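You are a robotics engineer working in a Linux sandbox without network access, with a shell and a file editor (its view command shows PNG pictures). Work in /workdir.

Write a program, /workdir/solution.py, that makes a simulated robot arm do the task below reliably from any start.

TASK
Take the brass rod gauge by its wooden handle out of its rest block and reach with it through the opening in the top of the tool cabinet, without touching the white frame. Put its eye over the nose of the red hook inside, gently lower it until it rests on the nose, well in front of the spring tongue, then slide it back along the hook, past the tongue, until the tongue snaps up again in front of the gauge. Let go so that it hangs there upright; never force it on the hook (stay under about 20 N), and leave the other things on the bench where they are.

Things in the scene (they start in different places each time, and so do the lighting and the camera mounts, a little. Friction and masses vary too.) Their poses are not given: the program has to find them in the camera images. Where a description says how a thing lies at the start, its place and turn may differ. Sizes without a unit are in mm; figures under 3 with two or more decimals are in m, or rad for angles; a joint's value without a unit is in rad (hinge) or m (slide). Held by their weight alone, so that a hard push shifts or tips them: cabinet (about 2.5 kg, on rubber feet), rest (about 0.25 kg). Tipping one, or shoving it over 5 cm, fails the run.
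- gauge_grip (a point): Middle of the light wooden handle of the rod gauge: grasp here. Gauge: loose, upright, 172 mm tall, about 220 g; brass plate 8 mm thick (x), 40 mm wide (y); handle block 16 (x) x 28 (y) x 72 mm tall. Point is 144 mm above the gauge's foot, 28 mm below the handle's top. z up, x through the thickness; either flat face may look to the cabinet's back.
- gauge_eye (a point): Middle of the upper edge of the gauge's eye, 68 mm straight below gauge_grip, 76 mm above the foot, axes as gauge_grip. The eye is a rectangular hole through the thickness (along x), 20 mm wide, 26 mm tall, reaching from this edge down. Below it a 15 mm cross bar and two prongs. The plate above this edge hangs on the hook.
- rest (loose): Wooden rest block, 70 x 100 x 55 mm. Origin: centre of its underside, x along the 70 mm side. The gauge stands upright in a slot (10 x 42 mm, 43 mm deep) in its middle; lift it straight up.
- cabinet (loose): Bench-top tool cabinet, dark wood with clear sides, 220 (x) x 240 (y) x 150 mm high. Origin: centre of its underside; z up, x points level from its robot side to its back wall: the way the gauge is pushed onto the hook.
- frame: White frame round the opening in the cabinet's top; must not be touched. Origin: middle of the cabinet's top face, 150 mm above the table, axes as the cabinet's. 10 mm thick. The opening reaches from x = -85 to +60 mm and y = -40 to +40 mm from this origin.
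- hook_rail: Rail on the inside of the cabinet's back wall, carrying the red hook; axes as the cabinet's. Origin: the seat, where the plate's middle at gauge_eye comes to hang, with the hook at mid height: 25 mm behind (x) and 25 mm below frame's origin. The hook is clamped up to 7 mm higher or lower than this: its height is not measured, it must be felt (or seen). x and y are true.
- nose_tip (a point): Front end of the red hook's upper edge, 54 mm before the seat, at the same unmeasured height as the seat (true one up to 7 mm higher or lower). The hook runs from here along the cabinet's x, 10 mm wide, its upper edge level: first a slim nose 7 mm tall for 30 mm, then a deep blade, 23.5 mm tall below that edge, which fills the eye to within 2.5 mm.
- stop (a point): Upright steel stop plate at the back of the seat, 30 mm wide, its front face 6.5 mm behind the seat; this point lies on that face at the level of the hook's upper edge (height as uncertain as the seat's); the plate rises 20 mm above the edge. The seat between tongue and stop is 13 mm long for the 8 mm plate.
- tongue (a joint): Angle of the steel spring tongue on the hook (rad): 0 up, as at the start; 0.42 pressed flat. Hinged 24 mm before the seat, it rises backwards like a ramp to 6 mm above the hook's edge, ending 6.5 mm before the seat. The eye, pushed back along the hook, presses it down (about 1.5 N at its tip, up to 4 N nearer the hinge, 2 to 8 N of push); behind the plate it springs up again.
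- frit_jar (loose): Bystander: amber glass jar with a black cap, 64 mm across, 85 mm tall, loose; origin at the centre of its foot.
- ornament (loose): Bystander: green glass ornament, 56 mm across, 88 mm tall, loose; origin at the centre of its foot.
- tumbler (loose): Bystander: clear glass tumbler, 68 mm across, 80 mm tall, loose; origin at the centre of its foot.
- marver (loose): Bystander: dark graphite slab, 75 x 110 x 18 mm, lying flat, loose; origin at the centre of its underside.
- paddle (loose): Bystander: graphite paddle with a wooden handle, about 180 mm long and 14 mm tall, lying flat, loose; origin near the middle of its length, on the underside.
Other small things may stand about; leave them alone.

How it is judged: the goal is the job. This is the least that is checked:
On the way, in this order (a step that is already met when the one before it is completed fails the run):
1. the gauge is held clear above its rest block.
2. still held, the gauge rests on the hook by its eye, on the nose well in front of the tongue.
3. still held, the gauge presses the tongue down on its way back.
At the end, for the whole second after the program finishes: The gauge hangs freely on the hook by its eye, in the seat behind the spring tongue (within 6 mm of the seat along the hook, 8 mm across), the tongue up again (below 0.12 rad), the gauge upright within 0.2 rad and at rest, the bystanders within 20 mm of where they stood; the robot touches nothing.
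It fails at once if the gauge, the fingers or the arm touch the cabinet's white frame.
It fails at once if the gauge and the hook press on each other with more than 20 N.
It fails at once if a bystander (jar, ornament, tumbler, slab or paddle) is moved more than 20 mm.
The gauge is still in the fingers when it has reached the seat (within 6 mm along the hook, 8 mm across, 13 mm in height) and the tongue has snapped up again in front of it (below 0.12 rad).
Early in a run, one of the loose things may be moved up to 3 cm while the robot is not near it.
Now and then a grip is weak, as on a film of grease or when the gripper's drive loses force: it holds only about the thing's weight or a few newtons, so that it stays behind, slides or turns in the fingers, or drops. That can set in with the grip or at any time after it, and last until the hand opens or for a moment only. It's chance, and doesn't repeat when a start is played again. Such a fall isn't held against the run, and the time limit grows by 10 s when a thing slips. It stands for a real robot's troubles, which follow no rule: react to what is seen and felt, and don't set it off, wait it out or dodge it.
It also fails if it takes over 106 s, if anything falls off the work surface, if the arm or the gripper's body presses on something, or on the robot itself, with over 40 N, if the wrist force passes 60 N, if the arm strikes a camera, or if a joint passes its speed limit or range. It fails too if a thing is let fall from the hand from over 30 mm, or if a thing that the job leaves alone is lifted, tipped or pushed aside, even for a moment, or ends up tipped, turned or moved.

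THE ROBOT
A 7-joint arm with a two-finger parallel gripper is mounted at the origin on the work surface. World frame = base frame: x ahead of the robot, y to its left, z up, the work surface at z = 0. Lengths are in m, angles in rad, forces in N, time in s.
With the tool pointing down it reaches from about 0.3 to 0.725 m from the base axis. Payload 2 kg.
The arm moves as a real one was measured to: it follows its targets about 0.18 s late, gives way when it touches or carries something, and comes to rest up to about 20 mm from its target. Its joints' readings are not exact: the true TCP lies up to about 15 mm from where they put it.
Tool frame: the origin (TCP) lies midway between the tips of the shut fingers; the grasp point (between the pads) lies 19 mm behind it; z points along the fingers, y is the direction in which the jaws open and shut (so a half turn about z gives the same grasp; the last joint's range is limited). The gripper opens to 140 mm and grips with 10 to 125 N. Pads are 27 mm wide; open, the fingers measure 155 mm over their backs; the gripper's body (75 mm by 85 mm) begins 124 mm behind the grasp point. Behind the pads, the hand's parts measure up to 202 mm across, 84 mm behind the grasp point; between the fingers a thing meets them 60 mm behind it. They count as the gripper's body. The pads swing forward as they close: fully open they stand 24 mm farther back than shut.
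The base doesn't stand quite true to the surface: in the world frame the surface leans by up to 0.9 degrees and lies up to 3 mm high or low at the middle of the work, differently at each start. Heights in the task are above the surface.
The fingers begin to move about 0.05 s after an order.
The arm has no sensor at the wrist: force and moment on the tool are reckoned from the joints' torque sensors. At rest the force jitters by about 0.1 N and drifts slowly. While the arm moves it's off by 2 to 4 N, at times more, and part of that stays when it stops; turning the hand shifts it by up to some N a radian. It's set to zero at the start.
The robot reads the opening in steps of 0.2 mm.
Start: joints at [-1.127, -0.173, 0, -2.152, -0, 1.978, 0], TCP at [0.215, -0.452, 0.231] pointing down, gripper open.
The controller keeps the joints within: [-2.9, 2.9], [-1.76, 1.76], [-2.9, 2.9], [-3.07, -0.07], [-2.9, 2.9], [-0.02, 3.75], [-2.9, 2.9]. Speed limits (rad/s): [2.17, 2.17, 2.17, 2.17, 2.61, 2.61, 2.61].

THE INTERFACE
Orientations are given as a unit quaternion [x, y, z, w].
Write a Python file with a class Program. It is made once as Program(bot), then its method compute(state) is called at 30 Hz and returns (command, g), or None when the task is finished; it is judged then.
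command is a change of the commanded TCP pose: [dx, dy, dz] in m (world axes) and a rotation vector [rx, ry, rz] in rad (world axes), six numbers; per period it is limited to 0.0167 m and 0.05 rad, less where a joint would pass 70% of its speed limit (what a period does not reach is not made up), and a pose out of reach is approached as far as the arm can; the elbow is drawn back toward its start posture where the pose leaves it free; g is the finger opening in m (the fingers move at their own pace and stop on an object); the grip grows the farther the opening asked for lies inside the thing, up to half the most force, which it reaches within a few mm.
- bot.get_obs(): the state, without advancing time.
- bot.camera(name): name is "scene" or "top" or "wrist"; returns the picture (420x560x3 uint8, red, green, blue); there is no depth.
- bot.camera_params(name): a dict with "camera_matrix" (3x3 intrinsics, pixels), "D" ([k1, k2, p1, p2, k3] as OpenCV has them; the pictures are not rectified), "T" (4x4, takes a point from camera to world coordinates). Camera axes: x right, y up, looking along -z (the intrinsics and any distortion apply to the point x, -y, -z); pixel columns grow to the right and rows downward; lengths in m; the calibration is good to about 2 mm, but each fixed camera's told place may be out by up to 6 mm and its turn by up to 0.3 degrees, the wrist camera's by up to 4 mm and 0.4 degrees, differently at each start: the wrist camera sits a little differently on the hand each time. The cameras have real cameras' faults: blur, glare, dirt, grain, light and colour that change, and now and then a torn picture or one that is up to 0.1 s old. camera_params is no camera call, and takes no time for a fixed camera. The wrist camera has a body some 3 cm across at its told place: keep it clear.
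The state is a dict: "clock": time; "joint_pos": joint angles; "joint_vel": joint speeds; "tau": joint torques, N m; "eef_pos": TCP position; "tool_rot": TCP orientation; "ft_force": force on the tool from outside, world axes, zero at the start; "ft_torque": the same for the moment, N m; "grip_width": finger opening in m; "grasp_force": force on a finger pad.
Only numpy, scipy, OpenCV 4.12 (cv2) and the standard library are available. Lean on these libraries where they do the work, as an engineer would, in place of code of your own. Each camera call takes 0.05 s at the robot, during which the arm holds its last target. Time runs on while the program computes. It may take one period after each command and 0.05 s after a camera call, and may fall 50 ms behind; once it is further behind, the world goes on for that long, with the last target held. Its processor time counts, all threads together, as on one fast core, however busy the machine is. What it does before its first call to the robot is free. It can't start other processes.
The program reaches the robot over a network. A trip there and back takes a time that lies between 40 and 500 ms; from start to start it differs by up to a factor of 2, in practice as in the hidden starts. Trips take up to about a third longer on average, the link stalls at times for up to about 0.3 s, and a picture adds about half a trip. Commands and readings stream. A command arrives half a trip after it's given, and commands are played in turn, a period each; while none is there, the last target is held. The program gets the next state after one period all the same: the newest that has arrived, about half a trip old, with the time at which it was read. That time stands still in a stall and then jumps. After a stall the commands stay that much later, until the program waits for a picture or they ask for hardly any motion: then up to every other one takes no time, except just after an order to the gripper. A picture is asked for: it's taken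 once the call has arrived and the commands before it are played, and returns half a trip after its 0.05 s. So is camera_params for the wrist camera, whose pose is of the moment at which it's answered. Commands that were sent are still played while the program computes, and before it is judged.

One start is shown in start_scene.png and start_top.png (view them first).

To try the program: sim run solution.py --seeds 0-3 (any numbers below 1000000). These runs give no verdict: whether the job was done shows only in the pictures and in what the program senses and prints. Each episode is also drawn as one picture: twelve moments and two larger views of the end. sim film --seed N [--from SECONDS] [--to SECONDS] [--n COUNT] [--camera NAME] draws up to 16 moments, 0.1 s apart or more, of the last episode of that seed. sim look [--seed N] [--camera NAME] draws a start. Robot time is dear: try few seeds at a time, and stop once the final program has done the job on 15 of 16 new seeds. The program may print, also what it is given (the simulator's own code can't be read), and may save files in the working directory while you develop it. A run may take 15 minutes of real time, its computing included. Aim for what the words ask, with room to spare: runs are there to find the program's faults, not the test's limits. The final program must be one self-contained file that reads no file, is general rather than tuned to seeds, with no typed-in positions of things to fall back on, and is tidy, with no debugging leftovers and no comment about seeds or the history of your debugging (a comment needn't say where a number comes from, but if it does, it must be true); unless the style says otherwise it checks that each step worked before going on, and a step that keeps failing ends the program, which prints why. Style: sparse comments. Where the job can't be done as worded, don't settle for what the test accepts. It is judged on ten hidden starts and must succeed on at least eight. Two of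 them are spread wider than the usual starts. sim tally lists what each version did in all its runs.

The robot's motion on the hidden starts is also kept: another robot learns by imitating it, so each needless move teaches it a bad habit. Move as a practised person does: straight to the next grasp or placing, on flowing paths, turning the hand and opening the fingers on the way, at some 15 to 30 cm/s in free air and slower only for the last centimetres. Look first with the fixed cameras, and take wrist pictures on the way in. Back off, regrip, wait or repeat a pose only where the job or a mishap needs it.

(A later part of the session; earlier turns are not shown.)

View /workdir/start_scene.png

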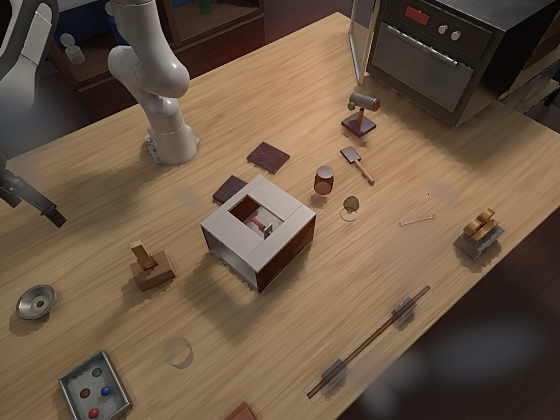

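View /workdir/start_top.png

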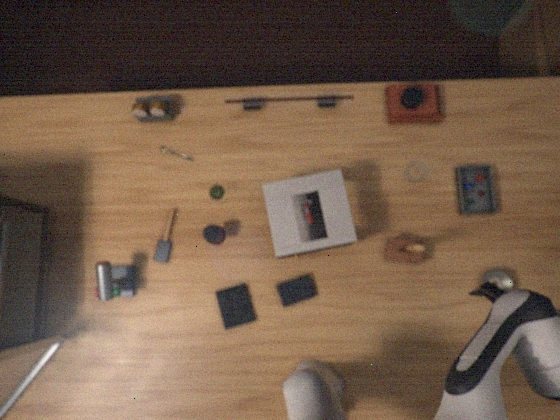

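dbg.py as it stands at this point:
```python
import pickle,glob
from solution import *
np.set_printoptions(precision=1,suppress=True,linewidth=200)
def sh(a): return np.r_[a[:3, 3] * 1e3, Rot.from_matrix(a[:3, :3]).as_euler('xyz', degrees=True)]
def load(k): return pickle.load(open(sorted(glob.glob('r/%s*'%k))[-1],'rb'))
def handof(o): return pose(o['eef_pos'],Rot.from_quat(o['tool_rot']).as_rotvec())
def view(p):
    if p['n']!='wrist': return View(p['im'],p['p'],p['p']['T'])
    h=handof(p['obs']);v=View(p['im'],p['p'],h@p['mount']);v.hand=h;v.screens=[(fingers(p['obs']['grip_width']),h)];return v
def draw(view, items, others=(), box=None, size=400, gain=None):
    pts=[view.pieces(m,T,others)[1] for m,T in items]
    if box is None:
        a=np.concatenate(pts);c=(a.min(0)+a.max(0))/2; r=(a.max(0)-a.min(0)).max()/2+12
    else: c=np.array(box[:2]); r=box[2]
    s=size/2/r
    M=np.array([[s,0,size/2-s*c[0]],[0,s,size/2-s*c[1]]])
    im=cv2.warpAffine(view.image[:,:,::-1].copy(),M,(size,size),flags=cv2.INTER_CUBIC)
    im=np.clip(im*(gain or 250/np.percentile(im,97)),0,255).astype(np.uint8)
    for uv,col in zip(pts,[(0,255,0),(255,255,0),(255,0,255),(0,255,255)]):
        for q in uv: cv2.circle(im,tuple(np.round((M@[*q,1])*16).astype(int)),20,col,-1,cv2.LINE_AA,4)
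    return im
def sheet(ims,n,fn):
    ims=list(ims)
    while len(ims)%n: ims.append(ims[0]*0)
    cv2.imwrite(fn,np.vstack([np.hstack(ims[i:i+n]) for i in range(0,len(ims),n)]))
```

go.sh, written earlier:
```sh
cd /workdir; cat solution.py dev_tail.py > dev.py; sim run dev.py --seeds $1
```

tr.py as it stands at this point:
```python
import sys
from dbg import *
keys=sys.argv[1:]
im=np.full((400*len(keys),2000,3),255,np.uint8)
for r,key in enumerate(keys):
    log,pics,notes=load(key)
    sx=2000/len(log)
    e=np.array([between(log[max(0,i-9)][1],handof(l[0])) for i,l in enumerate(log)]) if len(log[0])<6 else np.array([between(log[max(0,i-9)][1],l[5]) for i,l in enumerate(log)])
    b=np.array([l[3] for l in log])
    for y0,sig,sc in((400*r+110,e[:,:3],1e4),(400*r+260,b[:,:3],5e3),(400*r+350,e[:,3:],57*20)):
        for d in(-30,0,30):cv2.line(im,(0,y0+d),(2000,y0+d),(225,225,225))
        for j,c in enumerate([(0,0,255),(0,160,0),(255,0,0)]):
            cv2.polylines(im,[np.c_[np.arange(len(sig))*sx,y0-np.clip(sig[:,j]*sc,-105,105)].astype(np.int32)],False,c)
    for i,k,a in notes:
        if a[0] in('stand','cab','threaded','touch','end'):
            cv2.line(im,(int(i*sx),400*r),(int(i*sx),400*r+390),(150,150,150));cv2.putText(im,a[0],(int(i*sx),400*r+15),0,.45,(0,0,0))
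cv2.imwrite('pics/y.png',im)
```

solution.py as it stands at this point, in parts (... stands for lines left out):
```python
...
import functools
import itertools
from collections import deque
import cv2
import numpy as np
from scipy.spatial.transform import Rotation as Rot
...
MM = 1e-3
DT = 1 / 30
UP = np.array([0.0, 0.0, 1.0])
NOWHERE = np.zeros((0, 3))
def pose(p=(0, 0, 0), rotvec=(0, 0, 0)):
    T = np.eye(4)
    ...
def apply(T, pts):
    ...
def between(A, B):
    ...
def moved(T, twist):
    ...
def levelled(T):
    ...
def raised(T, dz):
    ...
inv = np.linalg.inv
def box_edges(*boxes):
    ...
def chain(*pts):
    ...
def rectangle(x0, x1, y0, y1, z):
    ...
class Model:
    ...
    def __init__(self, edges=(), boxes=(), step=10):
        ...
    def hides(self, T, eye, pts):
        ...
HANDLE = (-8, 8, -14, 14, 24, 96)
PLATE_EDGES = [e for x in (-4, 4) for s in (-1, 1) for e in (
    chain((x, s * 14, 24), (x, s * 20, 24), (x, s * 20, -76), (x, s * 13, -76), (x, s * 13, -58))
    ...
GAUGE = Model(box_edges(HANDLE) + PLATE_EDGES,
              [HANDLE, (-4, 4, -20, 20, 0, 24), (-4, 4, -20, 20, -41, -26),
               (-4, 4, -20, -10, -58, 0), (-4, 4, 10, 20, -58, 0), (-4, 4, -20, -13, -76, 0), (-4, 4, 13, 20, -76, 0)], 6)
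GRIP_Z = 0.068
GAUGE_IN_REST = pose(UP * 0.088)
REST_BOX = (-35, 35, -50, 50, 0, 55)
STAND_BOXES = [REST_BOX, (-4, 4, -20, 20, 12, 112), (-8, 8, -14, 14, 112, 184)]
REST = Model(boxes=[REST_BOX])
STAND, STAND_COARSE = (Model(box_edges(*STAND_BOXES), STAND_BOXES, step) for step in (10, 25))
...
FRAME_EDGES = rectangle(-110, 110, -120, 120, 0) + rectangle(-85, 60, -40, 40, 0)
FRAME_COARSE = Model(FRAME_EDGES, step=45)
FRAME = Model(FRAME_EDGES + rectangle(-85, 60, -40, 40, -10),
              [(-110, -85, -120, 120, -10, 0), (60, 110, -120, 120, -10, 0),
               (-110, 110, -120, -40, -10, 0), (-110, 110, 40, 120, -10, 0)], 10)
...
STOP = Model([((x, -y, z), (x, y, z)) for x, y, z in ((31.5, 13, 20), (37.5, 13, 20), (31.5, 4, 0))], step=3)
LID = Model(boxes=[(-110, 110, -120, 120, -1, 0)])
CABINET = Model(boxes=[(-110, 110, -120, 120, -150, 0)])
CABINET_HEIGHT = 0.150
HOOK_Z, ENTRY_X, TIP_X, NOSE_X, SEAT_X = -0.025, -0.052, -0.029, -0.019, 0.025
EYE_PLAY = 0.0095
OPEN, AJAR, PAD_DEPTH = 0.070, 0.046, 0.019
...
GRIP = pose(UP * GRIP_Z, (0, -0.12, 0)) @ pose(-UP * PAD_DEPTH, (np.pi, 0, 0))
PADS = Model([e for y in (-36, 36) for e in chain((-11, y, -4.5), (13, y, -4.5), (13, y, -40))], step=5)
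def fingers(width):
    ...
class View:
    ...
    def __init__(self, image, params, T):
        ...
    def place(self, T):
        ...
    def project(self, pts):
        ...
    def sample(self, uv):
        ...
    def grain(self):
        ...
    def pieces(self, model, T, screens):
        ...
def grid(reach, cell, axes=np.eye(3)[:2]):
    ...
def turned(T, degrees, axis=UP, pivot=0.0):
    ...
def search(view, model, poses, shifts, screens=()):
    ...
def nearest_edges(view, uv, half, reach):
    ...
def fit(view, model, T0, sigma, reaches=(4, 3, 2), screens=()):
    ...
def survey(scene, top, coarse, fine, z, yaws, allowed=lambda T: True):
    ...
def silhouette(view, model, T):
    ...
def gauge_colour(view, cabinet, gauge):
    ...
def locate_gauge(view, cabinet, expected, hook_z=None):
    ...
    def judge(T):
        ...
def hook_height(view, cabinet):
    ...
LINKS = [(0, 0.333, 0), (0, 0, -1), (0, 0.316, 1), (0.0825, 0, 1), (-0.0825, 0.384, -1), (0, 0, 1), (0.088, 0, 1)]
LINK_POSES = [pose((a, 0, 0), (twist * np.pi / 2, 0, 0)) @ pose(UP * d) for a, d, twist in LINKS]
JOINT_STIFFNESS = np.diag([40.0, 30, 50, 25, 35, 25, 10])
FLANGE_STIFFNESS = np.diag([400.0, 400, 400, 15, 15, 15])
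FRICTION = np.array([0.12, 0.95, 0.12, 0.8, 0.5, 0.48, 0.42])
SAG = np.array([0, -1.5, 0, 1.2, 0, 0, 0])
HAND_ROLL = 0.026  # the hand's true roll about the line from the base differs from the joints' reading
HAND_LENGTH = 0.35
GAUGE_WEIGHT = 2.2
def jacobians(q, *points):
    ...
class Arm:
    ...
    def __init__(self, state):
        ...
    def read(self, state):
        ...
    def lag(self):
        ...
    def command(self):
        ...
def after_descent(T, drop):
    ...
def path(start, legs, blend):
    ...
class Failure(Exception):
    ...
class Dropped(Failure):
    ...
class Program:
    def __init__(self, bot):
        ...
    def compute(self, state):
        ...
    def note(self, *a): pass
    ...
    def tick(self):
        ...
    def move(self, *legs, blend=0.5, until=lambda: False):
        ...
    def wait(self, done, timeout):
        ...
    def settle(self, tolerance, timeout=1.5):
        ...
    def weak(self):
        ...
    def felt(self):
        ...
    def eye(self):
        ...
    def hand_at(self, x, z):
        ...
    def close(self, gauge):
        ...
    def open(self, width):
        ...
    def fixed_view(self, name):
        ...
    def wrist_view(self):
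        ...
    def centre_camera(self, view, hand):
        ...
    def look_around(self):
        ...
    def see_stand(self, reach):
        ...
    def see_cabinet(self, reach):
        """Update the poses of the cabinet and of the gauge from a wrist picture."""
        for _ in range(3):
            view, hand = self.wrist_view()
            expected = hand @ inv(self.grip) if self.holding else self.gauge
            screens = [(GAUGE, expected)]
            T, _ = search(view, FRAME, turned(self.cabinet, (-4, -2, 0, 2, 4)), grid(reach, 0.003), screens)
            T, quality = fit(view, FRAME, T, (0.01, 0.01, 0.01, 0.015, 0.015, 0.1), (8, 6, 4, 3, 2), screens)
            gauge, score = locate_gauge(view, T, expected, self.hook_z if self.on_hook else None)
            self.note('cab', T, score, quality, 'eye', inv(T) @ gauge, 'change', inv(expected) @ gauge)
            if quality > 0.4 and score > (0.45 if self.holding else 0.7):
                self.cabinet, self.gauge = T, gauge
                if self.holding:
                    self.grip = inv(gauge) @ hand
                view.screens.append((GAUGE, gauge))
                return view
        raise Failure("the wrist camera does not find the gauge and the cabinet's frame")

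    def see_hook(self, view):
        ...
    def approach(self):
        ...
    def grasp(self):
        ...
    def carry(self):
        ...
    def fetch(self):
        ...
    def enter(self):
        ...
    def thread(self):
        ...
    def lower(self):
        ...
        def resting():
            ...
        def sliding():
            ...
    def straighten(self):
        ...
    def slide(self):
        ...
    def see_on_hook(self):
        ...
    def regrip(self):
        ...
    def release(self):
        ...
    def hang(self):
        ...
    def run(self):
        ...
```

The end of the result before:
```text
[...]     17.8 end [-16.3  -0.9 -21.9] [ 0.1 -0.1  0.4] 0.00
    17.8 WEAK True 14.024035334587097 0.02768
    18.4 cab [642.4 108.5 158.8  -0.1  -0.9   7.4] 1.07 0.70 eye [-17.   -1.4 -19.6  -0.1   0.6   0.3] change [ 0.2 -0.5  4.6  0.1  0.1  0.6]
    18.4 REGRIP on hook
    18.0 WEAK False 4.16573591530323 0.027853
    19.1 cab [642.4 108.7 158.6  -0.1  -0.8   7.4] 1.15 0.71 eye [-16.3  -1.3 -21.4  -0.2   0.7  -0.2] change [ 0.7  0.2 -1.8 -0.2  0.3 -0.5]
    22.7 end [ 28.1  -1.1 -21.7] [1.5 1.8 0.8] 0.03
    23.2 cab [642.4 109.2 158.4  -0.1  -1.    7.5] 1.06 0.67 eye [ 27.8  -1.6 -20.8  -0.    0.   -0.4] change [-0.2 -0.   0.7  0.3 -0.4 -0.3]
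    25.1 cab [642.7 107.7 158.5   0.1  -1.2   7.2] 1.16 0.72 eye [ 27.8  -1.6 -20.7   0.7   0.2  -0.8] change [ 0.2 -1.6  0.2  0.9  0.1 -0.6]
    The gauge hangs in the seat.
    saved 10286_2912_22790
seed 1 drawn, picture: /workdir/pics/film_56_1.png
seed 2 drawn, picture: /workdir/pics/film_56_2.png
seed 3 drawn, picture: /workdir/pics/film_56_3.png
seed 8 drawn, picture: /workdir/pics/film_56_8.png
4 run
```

```bash
cd /workdir; sed -i 's/score > (0.45 if self.holding else 0.7)/score > (0.45 if self.holding else 0.55)/' solution.py; mkdir -p r0; mv r/* r0/; bash go.sh 20-27 | grep -v -E "  slide|pads|drawn"
cat > lift.py <<'E'
from dbg import *
fs=sorted(glob.glob('r/*.pkl'))
im=np.full((200*len(fs),1800,3),255,np.uint8)
for r,f in enumerate(fs):
    log,pics,notes=pickle.load(open(f,'rb'))
    ii=[n[0] for n in notes if n[2][0]=='miss']
    if not ii: continue
    i0=next(i for i in range(ii[-1],len(log)) if log[i][0]['grasp_force']>35)
    H0=handof(log[ii[-1]][0]);foot=lambda l:apply(handof(l[0])@inv(GRIP),(0,0,-.05))
    p0=foot(log[ii[-1]]);d=np.array([foot(l)-p0 for l in log[i0:i0+60]])*1e3
    print(f,*[d[np.argmax(d[:,2]>z),:2] for z in(-9,3,10,20,30,43)])
    t=np.array([l[0]['clock'] for l in log]);v=[np.linalg.norm(jacobians(l[0]['joint_pos'],l[0]['eef_pos'])[0][:3]@l[0]['joint_vel']) for l in log]
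    for y in(0,.15,.3):cv2.line(im,(0,int(200*r+190-y*500)),(1800,int(200*r+190-y*500)),(220,220,220))
    cv2.polylines(im,[np.c_[t*65,200*r+190-np.array(v)*500].astype(np.int32)],False,(0,0,0))
cv2.imwrite('pics/y.png',im)
E
python lift.py
```

View /workdir/pics/y.png

```text
seed 20: ran (24.76 s, 0.97 s of it while the program computed)
  peaks (forces smoothed over 0.04 s; joint_speed as a share of its limit): {'wrist_N': 3.38, 'joint_speed': 0.3}
  printed:
    0.1 survey cab [646.4  41.8 150.    0.    0.    0.5] 0.91
    0.1 survey stand [399.8 328.8  -0.    0.    0.    8. ] 0.45 -27.00
    6.1 stand [404.  330.7  11.9  -1.5  -1.1   7.4] 0.43 [-0.  -0.1 88.   0.2  0.1  0.1] 0.48
    8.0 stand [403.8 336.    7.1  -0.7  -1.1   7.6] 0.45 [ 1.2  0.1 88.   0.1 -0.7 -0.2] 0.59
    8.0 miss [ 1.3  1.8 -5.2]
    12.1 cab [653.   12.7 165.3  -0.3  -1.8  -0.3] 1.08 0.83 eye [-48.9  28.9 122.2   0.6   1.4   0.2] change [ 0.4 -0.5 -0.1  0.6 -0.4 -0.4]
    14.5 cab [651.5  16.1 164.1  -0.9  -2.1   0.1] 1.11 0.73 eye [-51.3   3.3 -17.8   1.    0.6  -0.2] change [-0.   0.2 -0.4  0.1  0.1  0.2]
    14.5 hook -27.50 0.83
    16.7 threaded [-20.9  -0.4 -17.6] [ 1.8 -0.  -1.4] False
    17.7 touch [-18.6  -0.3 -25.5] [-2.1  0.1  7.2] True -27.25
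    20.4 end [ 27.2  -0.8 -26.3] [-1.9  0.7 -1.6] 0.38
    20.9 cab [651.7  17.2 162.6  -1.   -2.1   0. ] 1.08 0.69 eye [ 27.4  -1.9 -25.9  -0.1   0.2  -1.1] change [ 0.5 -0.1 -1.2 -0.1  0.1 -0.9]
    23.2 cab [652.3  15.5 162.7  -1.1  -2.2  -0.1] 1.17 0.78 eye [ 27.7  -1.9 -25.6   0.3   0.   -1.1] change [ 0.9 -1.8  0.4  0.2 -0.3 -0.3]
    The gauge hangs in the seat.
    saved 9932_2972_22841
seed 21: ran (22.46 s, 0.95 s of it while the program computed)
  peaks (forces smoothed over 0.04 s; joint_speed as a share of its limit): {'wrist_N': 3.04, 'joint_speed': 0.29}
  printed:
    0.1 survey cab [616.6  90.5 150.    0.    0.  -12. ] 0.85
    0.1 survey stand [ 441.6 -436.9    0.     0.     0.    18.5] 0.42 -24.50
    4.4 stand [ 444.8 -448.1   13.7   -1.1    1.5   17.9] 0.52 [-0.3 -0.1 88.  -0.1  0.1 -0. ] 0.66
    6.1 stand [ 445.9 -447.6   14.9   -1.2    1.4   17.7] 0.51 [-0.2  0.  88.   0.   0.1  0.1] 0.62
    6.1 miss [-3.6 -0.8  2.3]
    10.9 cab [638.9  56.5 161.1  -0.8  -0.7 -12.7] 0.92 0.83 eye [-73.9  15.3 129.1   0.7   0.2   1.1] change [ 0.6  0.  -0.3 -0.2 -0.1  0.4]
    13.2 cab [640.6  59.9 160.5  -0.9  -0.6 -12.5] 1.16 0.69 eye [-54.9  -0.5 -14.8   0.1   0.3   0.2] change [-0.2  0.3 -0.3  0.1  0.   0.4]
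    13.2 hook -24.00 0.74
    14.7 threaded [-21.5  -0.1 -14.9] [-0.4  0.7 -0.8] False
    15.8 touch [-18.4  -0.2 -23.1] [ 0.8 -0.5  3.9] True -24.25
    18.4 end [ 27.3  -0.5 -23.7] [-1.8 -1.8 -0.2] 0.05
    18.9 cab [640.8  60.2 159.4  -0.7  -0.3 -12.3] 1.07 0.68 eye [ 27.   -1.1 -22.7  -0.5   0.1  -0.8] change [-0.2 -0.1 -0.4 -0.1  0.2 -0.5]
    20.9 cab [640.9  59.1 159.5  -1.   -0.5 -12.6] 1.16 0.74 eye [ 27.2  -1.  -22.9   0.4   0.1  -0.9] change [ 0.6 -1.1  0.   0.6 -0.2 -0.4]
    The gauge hangs in the seat.
    saved 10049_3043_22839
seed 22: ran (22.03 s, 1.07 s of it while the program computed)
  peaks (forces smoothed over 0.04 s; joint_speed as a share of its limit): {'wrist_N': 3.52, 'joint_speed': 0.37}
  printed:
    0.1 survey cab [667.8  26.  150.    0.    0.    4.2] 0.89
    0.1 survey stand [500.  211.   -0.    0.    0.  -18.1] 0.40 -27.50
    5.5 stand [515.6 205.9   4.4  -0.1  -0.6 -18.6] 0.66 [-0.1  0.  88.   0.1  0.1  0.2] 0.70
    7.2 stand [514.9 208.    4.2  -0.   -0.6 -18.7] 0.65 [-0.2  0.1 88.   0.1  0.1  0.3] 0.66
    7.2 miss [ 0.3 -0.5  0.4]
    10.7 cab [697.    5.5 156.6  -1.2  -0.5   3.6] 0.95 0.82 eye [-63.1  10.9 121.9   0.5   0.3  -0.1] change [ 0.6 -0.4 -0.4 -0.4 -0.3 -0.4]
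    12.9 cab [697.6   9.1 155.8  -1.5  -0.5   3.7] 1.14 0.72 eye [-52.1   2.1 -18.8   0.6   0.2   0.3] change [-0.1  0.2 -0.3  0.1 -0.1  0.5]
    12.9 hook -26.50 0.77
    14.4 threaded [-21.4   1.9 -17.7] [-2.1 -2.  -1.3] False
    15.4 touch [-18.2  -0.1 -25.4] [1.5 1.7 4.1] True -27.00
    18.1 end [ 27.3   0.5 -25.6] [-1.7  1.5  0.7] 0.15
    18.6 cab [697.2   9.5 154.9  -1.1  -0.4   3.7] 1.09 0.63 eye [ 27.6  -0.2 -25.6  -0.4  -0.1   0.3] change [ 0.  -0.1 -0.8 -0.1 -0.1  0.2]
    20.5 cab [697.2   8.  155.1  -1.4  -0.3   3.6] 1.15 0.72 eye [ 27.6  -0.6 -25.1   0.3   0.1   0. ] change [-0.2 -2.1  0.5  0.4  0.4 -0.4]
    The gauge hangs in the seat.
    saved 10087_2712_22838
seed 23: ran (22.99 s, 1.02 s of it while the program computed)
  peaks (forces smoothed over 0.04 s; joint_speed as a share of its limit): {'wrist_N': 3.27, 'joint_speed': 0.3}
  printed:
    0.1 survey cab [538.3   7.8 150.    0.    0.  -11.1] 0.90
    0.1 survey stand [443.7 356.2   0.    0.    0.    8.6] 0.46 -21.00
    5.6 stand [461.6 354.4   9.3  -0.5  -1.9   7.3] 0.55 [-0.4 -0.1 88.  -0.1  0.2  0. ] 0.65
    7.5 stand [459.  355.8   9.7  -0.4  -1.5   8. ] 0.53 [-0.5 -0.  88.  -0.   0.1  0.1] 0.57
    7.5 miss [-0.1 -0.8  1.4]
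    11.4 cab [560.9 -24.8 168.    0.2  -1.8 -12.1] 1.06 0.67 eye [-62.7  27.4 119.4  -0.4   1.4   0. ] change [ 0.7 -0.2  0.3 -0.3 -0.2 -0.8]
    13.6 cab [559.6 -22.  165.6  -0.2  -1.7 -11.9] 1.06 0.60 eye [-50.2  -1.9  -7.9  -0.3  -0.5  -0.2] change [-0.2  0.4  0.3  0.  -0.1  0.2]
    13.6 hook -22.50 0.69
    15.1 threaded [-21.7   1.6 -12. ] [ 1.1  0.1 -0.2] False
    16.3 touch [-17.9   0.3 -23.3] [-0.5  0.1  3.8] True -21.75
    19.0 end [ 26.4  -0.3 -24. ] [-1.2  0.3  0.1] 0.13
    19.5 cab [560.7 -20.5 164.5  -0.8  -1.8 -11.8] 0.99 0.59 eye [ 25.3  -1.8 -23.    0.8   0.4  -0.9] change [-0.3 -0.2 -0.1  0.2  0.1 -0.7]
    21.5 cab [560.8 -22.1 164.9  -0.8  -1.9 -12. ] 1.16 0.68 eye [ 25.6  -1.8 -23.1   0.3   0.4   0.4] change [ 0.8 -1.6  0.3 -0.5 -0.1  1.1]
    The gauge hangs in the seat.
    saved 9913_2796_22839
seed 24: ran (22.38 s, 0.92 s of it while the program computed)
  peaks (forces smoothed over 0.04 s; joint_speed as a share of its limit): {'wrist_N': 3.22, 'joint_speed': 0.23}
  printed:
    0.1 survey cab [659.5 -69.8 150.    0.    0.    0.5] 0.89
    0.1 survey stand [ 543.9 -362.2    0.     0.     0.    10.1] 0.53 -25.00
    4.6 stand [ 539.8 -373.9    3.9   -0.7   -0.4    9. ] 0.67 [ 0.  -0.1 88.  -0.1 -0.   0. ] 0.61
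    6.5 stand [ 544.2 -374.3    3.2   -1.1   -0.9    8.9] 0.65 [ 0.  -0.  88.   0.1  0.  -0.1] 0.60
    6.5 miss [2.9 0.1 0.5]
    10.4 cab [ 652.3 -108.1  161.4   -1.6   -1.4   -0.8] 1.02 0.55 eye [-43.8  26.  120.7   1.3   0.4   0.5] change [ 0.7  0.1 -0.7 -0.6 -0.5 -1. ]
    12.8 cab [ 652.9 -104.1  158.1   -1.5   -1.2   -0.6] 1.04 0.57 eye [-52.2   0.6 -12.9   0.4   0.6  -0.7] change [ 0.1  0.   0.   0.2  0.7 -0.3]
    12.8 hook -24.50 0.34
    14.3 threaded [-21.8   2.  -14.9] [-0.4  0.8 -2.6] False
    15.3 touch [-19.3  -0.1 -23.8] [-0.8  0.9  9.4] True -25.00
    18.0 end [ 28.3   0.8 -23.8] [-1.2 -0.7 -4.5] 0.44
    18.6 cab [ 653.9 -102.4  157.6   -1.7   -1.3   -0.2] 0.97 0.46 eye [ 27.1  -1.  -24.5   0.3  -0.3   0.6] change [-0.1  0.1 -1.2 -0.1 -0.3  0.8]
    20.8 cab [ 653.7 -104.7  158.1   -1.9   -1.3   -0.5] 1.01 0.56 eye [ 27.1  -0.8 -23.9   1.2  -0.4   1.2] change [-0.2 -2.4  1.1  0.7 -0.1  0.3]
    The gauge hangs in the seat.
    saved 9948_3075_22857
seed 25: ran (19.98 s, 0.92 s of it while the program computed)
  peaks (forces smoothed over 0.04 s; joint_speed as a share of its limit): {'wrist_N': 3.77, 'joint_speed': 0.22}
  printed:
    0.1 survey cab [673.6 -33.8 150.    0.    0.   -4.1] 0.87
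    0.1 survey stand [ 536.6 -395.5   -0.     0.     0.   -15.7] 0.48 -29.50
    3.6 stand [ 541.  -405.5   10.7   -1.7    0.6  -15.8] 0.65 [-0.4 -0.  88.  -0.   0.2  0.1] 0.77
    5.2 stand [ 543.9 -404.6   11.3   -1.8    0.3  -15.9] 0.65 [-0.3  0.  88.  -0.   0.2  0. ] 0.67
    5.2 miss [-0.2  0.3  2.1]
    8.9 cab [698.6 -52.8 158.8  -0.1  -0.9  -4.5] 1.01 0.76 eye [-74.8   7.6 130.3   0.7   0.5  -0.1] change [ 0.3  0.   0.1  0.5 -0.3 -0.6]
    11.1 cab [697.1 -47.4 158.6  -0.2  -0.6  -3.8] 1.15 0.54 eye [-49.4  -0.6 -20.1   0.3  -0.3   0.1] change [ 0.  -0.  -0.1  0.  -0.1  0.6]
    11.1 hook -33.00 0.77
    12.4 threaded [-21.6   0.7 -21.5] [-0.3 -1.1 -0.5] False
    13.6 touch [-17.4  -1.  -30.9] [-0.1  0.3  3.1] True -31.25
    16.2 end [ 27.   -1.5 -31.4] [-0.5  1.4 -2.2] 0.01
    16.6 cab [697.5 -46.8 157.6  -0.6   0.1  -4.6] 1.04 0.54 eye [ 26.7  -1.5 -30.2   0.1  -0.4   0.8] change [-0.1 -0.1 -0.2 -0.   0.1 -0. ]
    18.5 cab [697.2 -48.9 157.5  -0.4  -0.1  -4.7] 1.13 0.63 eye [ 26.8  -1.2 -30.5  -0.7  -0.1   0.5] change [-0.1 -1.7 -0.3 -0.6  0.1 -0.4]
    The gauge hangs in the seat.
    saved 10091_2756_22856
seed 26: ran (21.15 s, 0.91 s of it while the program computed)
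  peaks (forces smoothed over 0.04 s; joint_speed as a share of its limit): {'wrist_N': 4.19, 'joint_speed': 0.27}
  printed:
    0.1 survey cab [521.8  48.1 150.    0.    0.    6.2] 0.90
    0.1 survey stand [429.5 265.7  -0.    0.    0.    2.6] 0.51 -21.00
    5.0 stand [442.7 262.2   4.1  -0.6  -1.2   1.5] 0.44 [ 0.3  0.  88.   0.  -0.2 -0. ] 0.62
    6.7 stand [436.4 265.3   8.   -0.5   1.2   1.6] 0.40 [ 0.5  0.  88.   0.  -0.2 -0. ] 0.43
    6.7 miss [0.6 1.3 3.4]
    10.1 cab [551.2  48.6 158.8  -0.6  -1.3   4.9] 0.85 0.77 eye [-65.6  -3.  120.9   1.6  -0.4   1. ] change [ 0.7  0.2 -0.1  0.5 -1.9 -0.1]
    12.2 cab [549.8  52.5 158.6  -0.7  -1.4   5.2] 0.92 0.66 eye [-51.3   0.5 -11.9   0.1   0.2  -0.4] change [ 0.3 -0.   0.  -0.  -0.  -0.1]
    12.2 hook -20.00 0.23
    13.6 threaded [-21.3  -0.7 -11.8] [0.6 0.6 1.3] False
    14.7 touch [-17.8  -0.4 -18.2] [-1.9 -1.2  3.4] True -21.00
    17.2 end [ 24.8  -0.7 -19.1] [-0.6 -0.4  0.8] 0.20
    17.8 cab [550.7  54.  156.5  -0.7  -1.1   5.1] 0.79 0.68 eye [ 25.5  -1.6 -19.    0.2  -0.3  -0.4] change [ 0.5  0.4 -2.2  0.4  0.  -0.4]
    19.6 cab [550.8  52.1 157.1  -0.6  -1.    5. ] 0.97 0.72 eye [ 25.9  -1.8 -18.5   1.2  -0.3  -0.2] change [ 0.4 -2.1  1.   1.1  0.1  0.1]
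    The gauge hangs in the seat.
    saved 10032_3011_22857
seed 27: ran (22.39 s, 0.93 s of it while the program computed)
  peaks (forces smoothed over 0.04 s; joint_speed as a share of its limit): {'wrist_N': 3.45, 'joint_speed': 0.24}
  printed:
    0.1 survey cab [668.1 -94.5 150.    0.    0.   -4.9] 0.92
    0.1 survey stand [513.4 191.5   0.    0.    0.   -8.9] 0.51 -17.00
    5.3 stand [522.4 187.2   8.1   0.6  -1.5  -8.7] 0.53 [-0.6  0.  88.   0.   0.3  0. ] 0.72
    7.0 stand [520.9 189.3   9.3   0.8  -1.3  -8.4] 0.53 [-0.4 -0.  88.  -0.   0.2 -0. ] 0.66
    7.0 miss [-0.2 -0.7  1.7]
    11.0 cab [ 680.6 -131.3  161.9    0.8   -1.4   -5.9] 1.01 0.78 eye [-54.1  32.1 121.   -1.4   1.4   0.6] change [ 0.2 -0.4  0.1 -0.3 -0.1 -0.2]
    13.3 cab [ 681.2 -128.9  159.9    0.4   -1.    -5.6] 1.10 0.72 eye [-51.8   1.1  -8.1   0.9  -0.   -0.2] change [-0.  -0.1 -0.2  0.6  0.1  0.1]
    13.3 hook -20.00 0.83
    14.7 threaded [-21.5   3.4  -8.7] [-1.4  1.2 -1.4] False
    15.7 touch [-18.7  -0.4 -18.2] [-1.1 -2.4  7.6] True -18.50
    18.3 end [ 27.4   1.1 -18.2] [ 0.1  0.  -2.6] 0.01
    18.8 cab [ 681.2 -128.2  159.4    0.1   -1.2   -5.7] 1.03 0.68 eye [ 27.2   0.4 -18.    0.6   0.5   0.1] change [-0.1 -0.  -0.3  0.   0.2 -0.1]
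    20.9 cab [ 680.6 -129.5  159.8    0.1   -1.4   -5.9] 1.11 0.73 eye [ 27.5   0.8 -18.2  -0.3   0.5   0.2] change [-0.  -1.1  0.3 -0.9 -0.2 -0.1]
    The gauge hangs in the seat.
    saved 9992_2873_22860
8 run
r/10032_3011_22857.pkl [0.9 0.9] [-0.3  2. ] [-0.1  1.9] [0.7 1.2] [1.3 0.6] [1.9 0. ]
r/10049_3043_22839.pkl [ 0.4 -2.1] [-0.8 -2. ] [-1.  -1.6] [-1.1 -1.3] [-1.2 -1. ] [-1.2 -0.8]
r/10087_2712_22838.pkl [1.1 0.6] [ 1. -0.] [ 1.6 -0.8] [ 1.8 -1.4] [ 1.8 -1.5] [ 1.8 -1.6]
r/10091_2756_22856.pkl [ 0.5 -2. ] [ 0.3 -2. ] [-1.  -1.7] [-1.3 -1.8] [-1.6 -1.9] [-1.7 -1.8]
r/9913_2796_22839.pkl [1.4 0.9] [2.  0.1] [ 2.6 -0.8] [ 2.8 -1. ] [ 2.8 -1.1] [ 3.2 -1.8]
r/9932_2972_22841.pkl [0.6 1.5] [-0.6  1.9] [-0.2  1.5] [0.9 1.2] [1.7 0.9] [2.  0.4]
r/9948_3075_22857.pkl [ 1.1 -0.7] [1.6 0.8] [1.4 0.7] [1.2 0.6] [0.9 0.5] [0.6 0.7]
r/9992_2873_22860.pkl [0.6 0.5] [0.5 0.8] [ 1.  -0.1] [ 1.2 -1.3] [ 1.3 -1.9] [ 1.7 -2.9]
```

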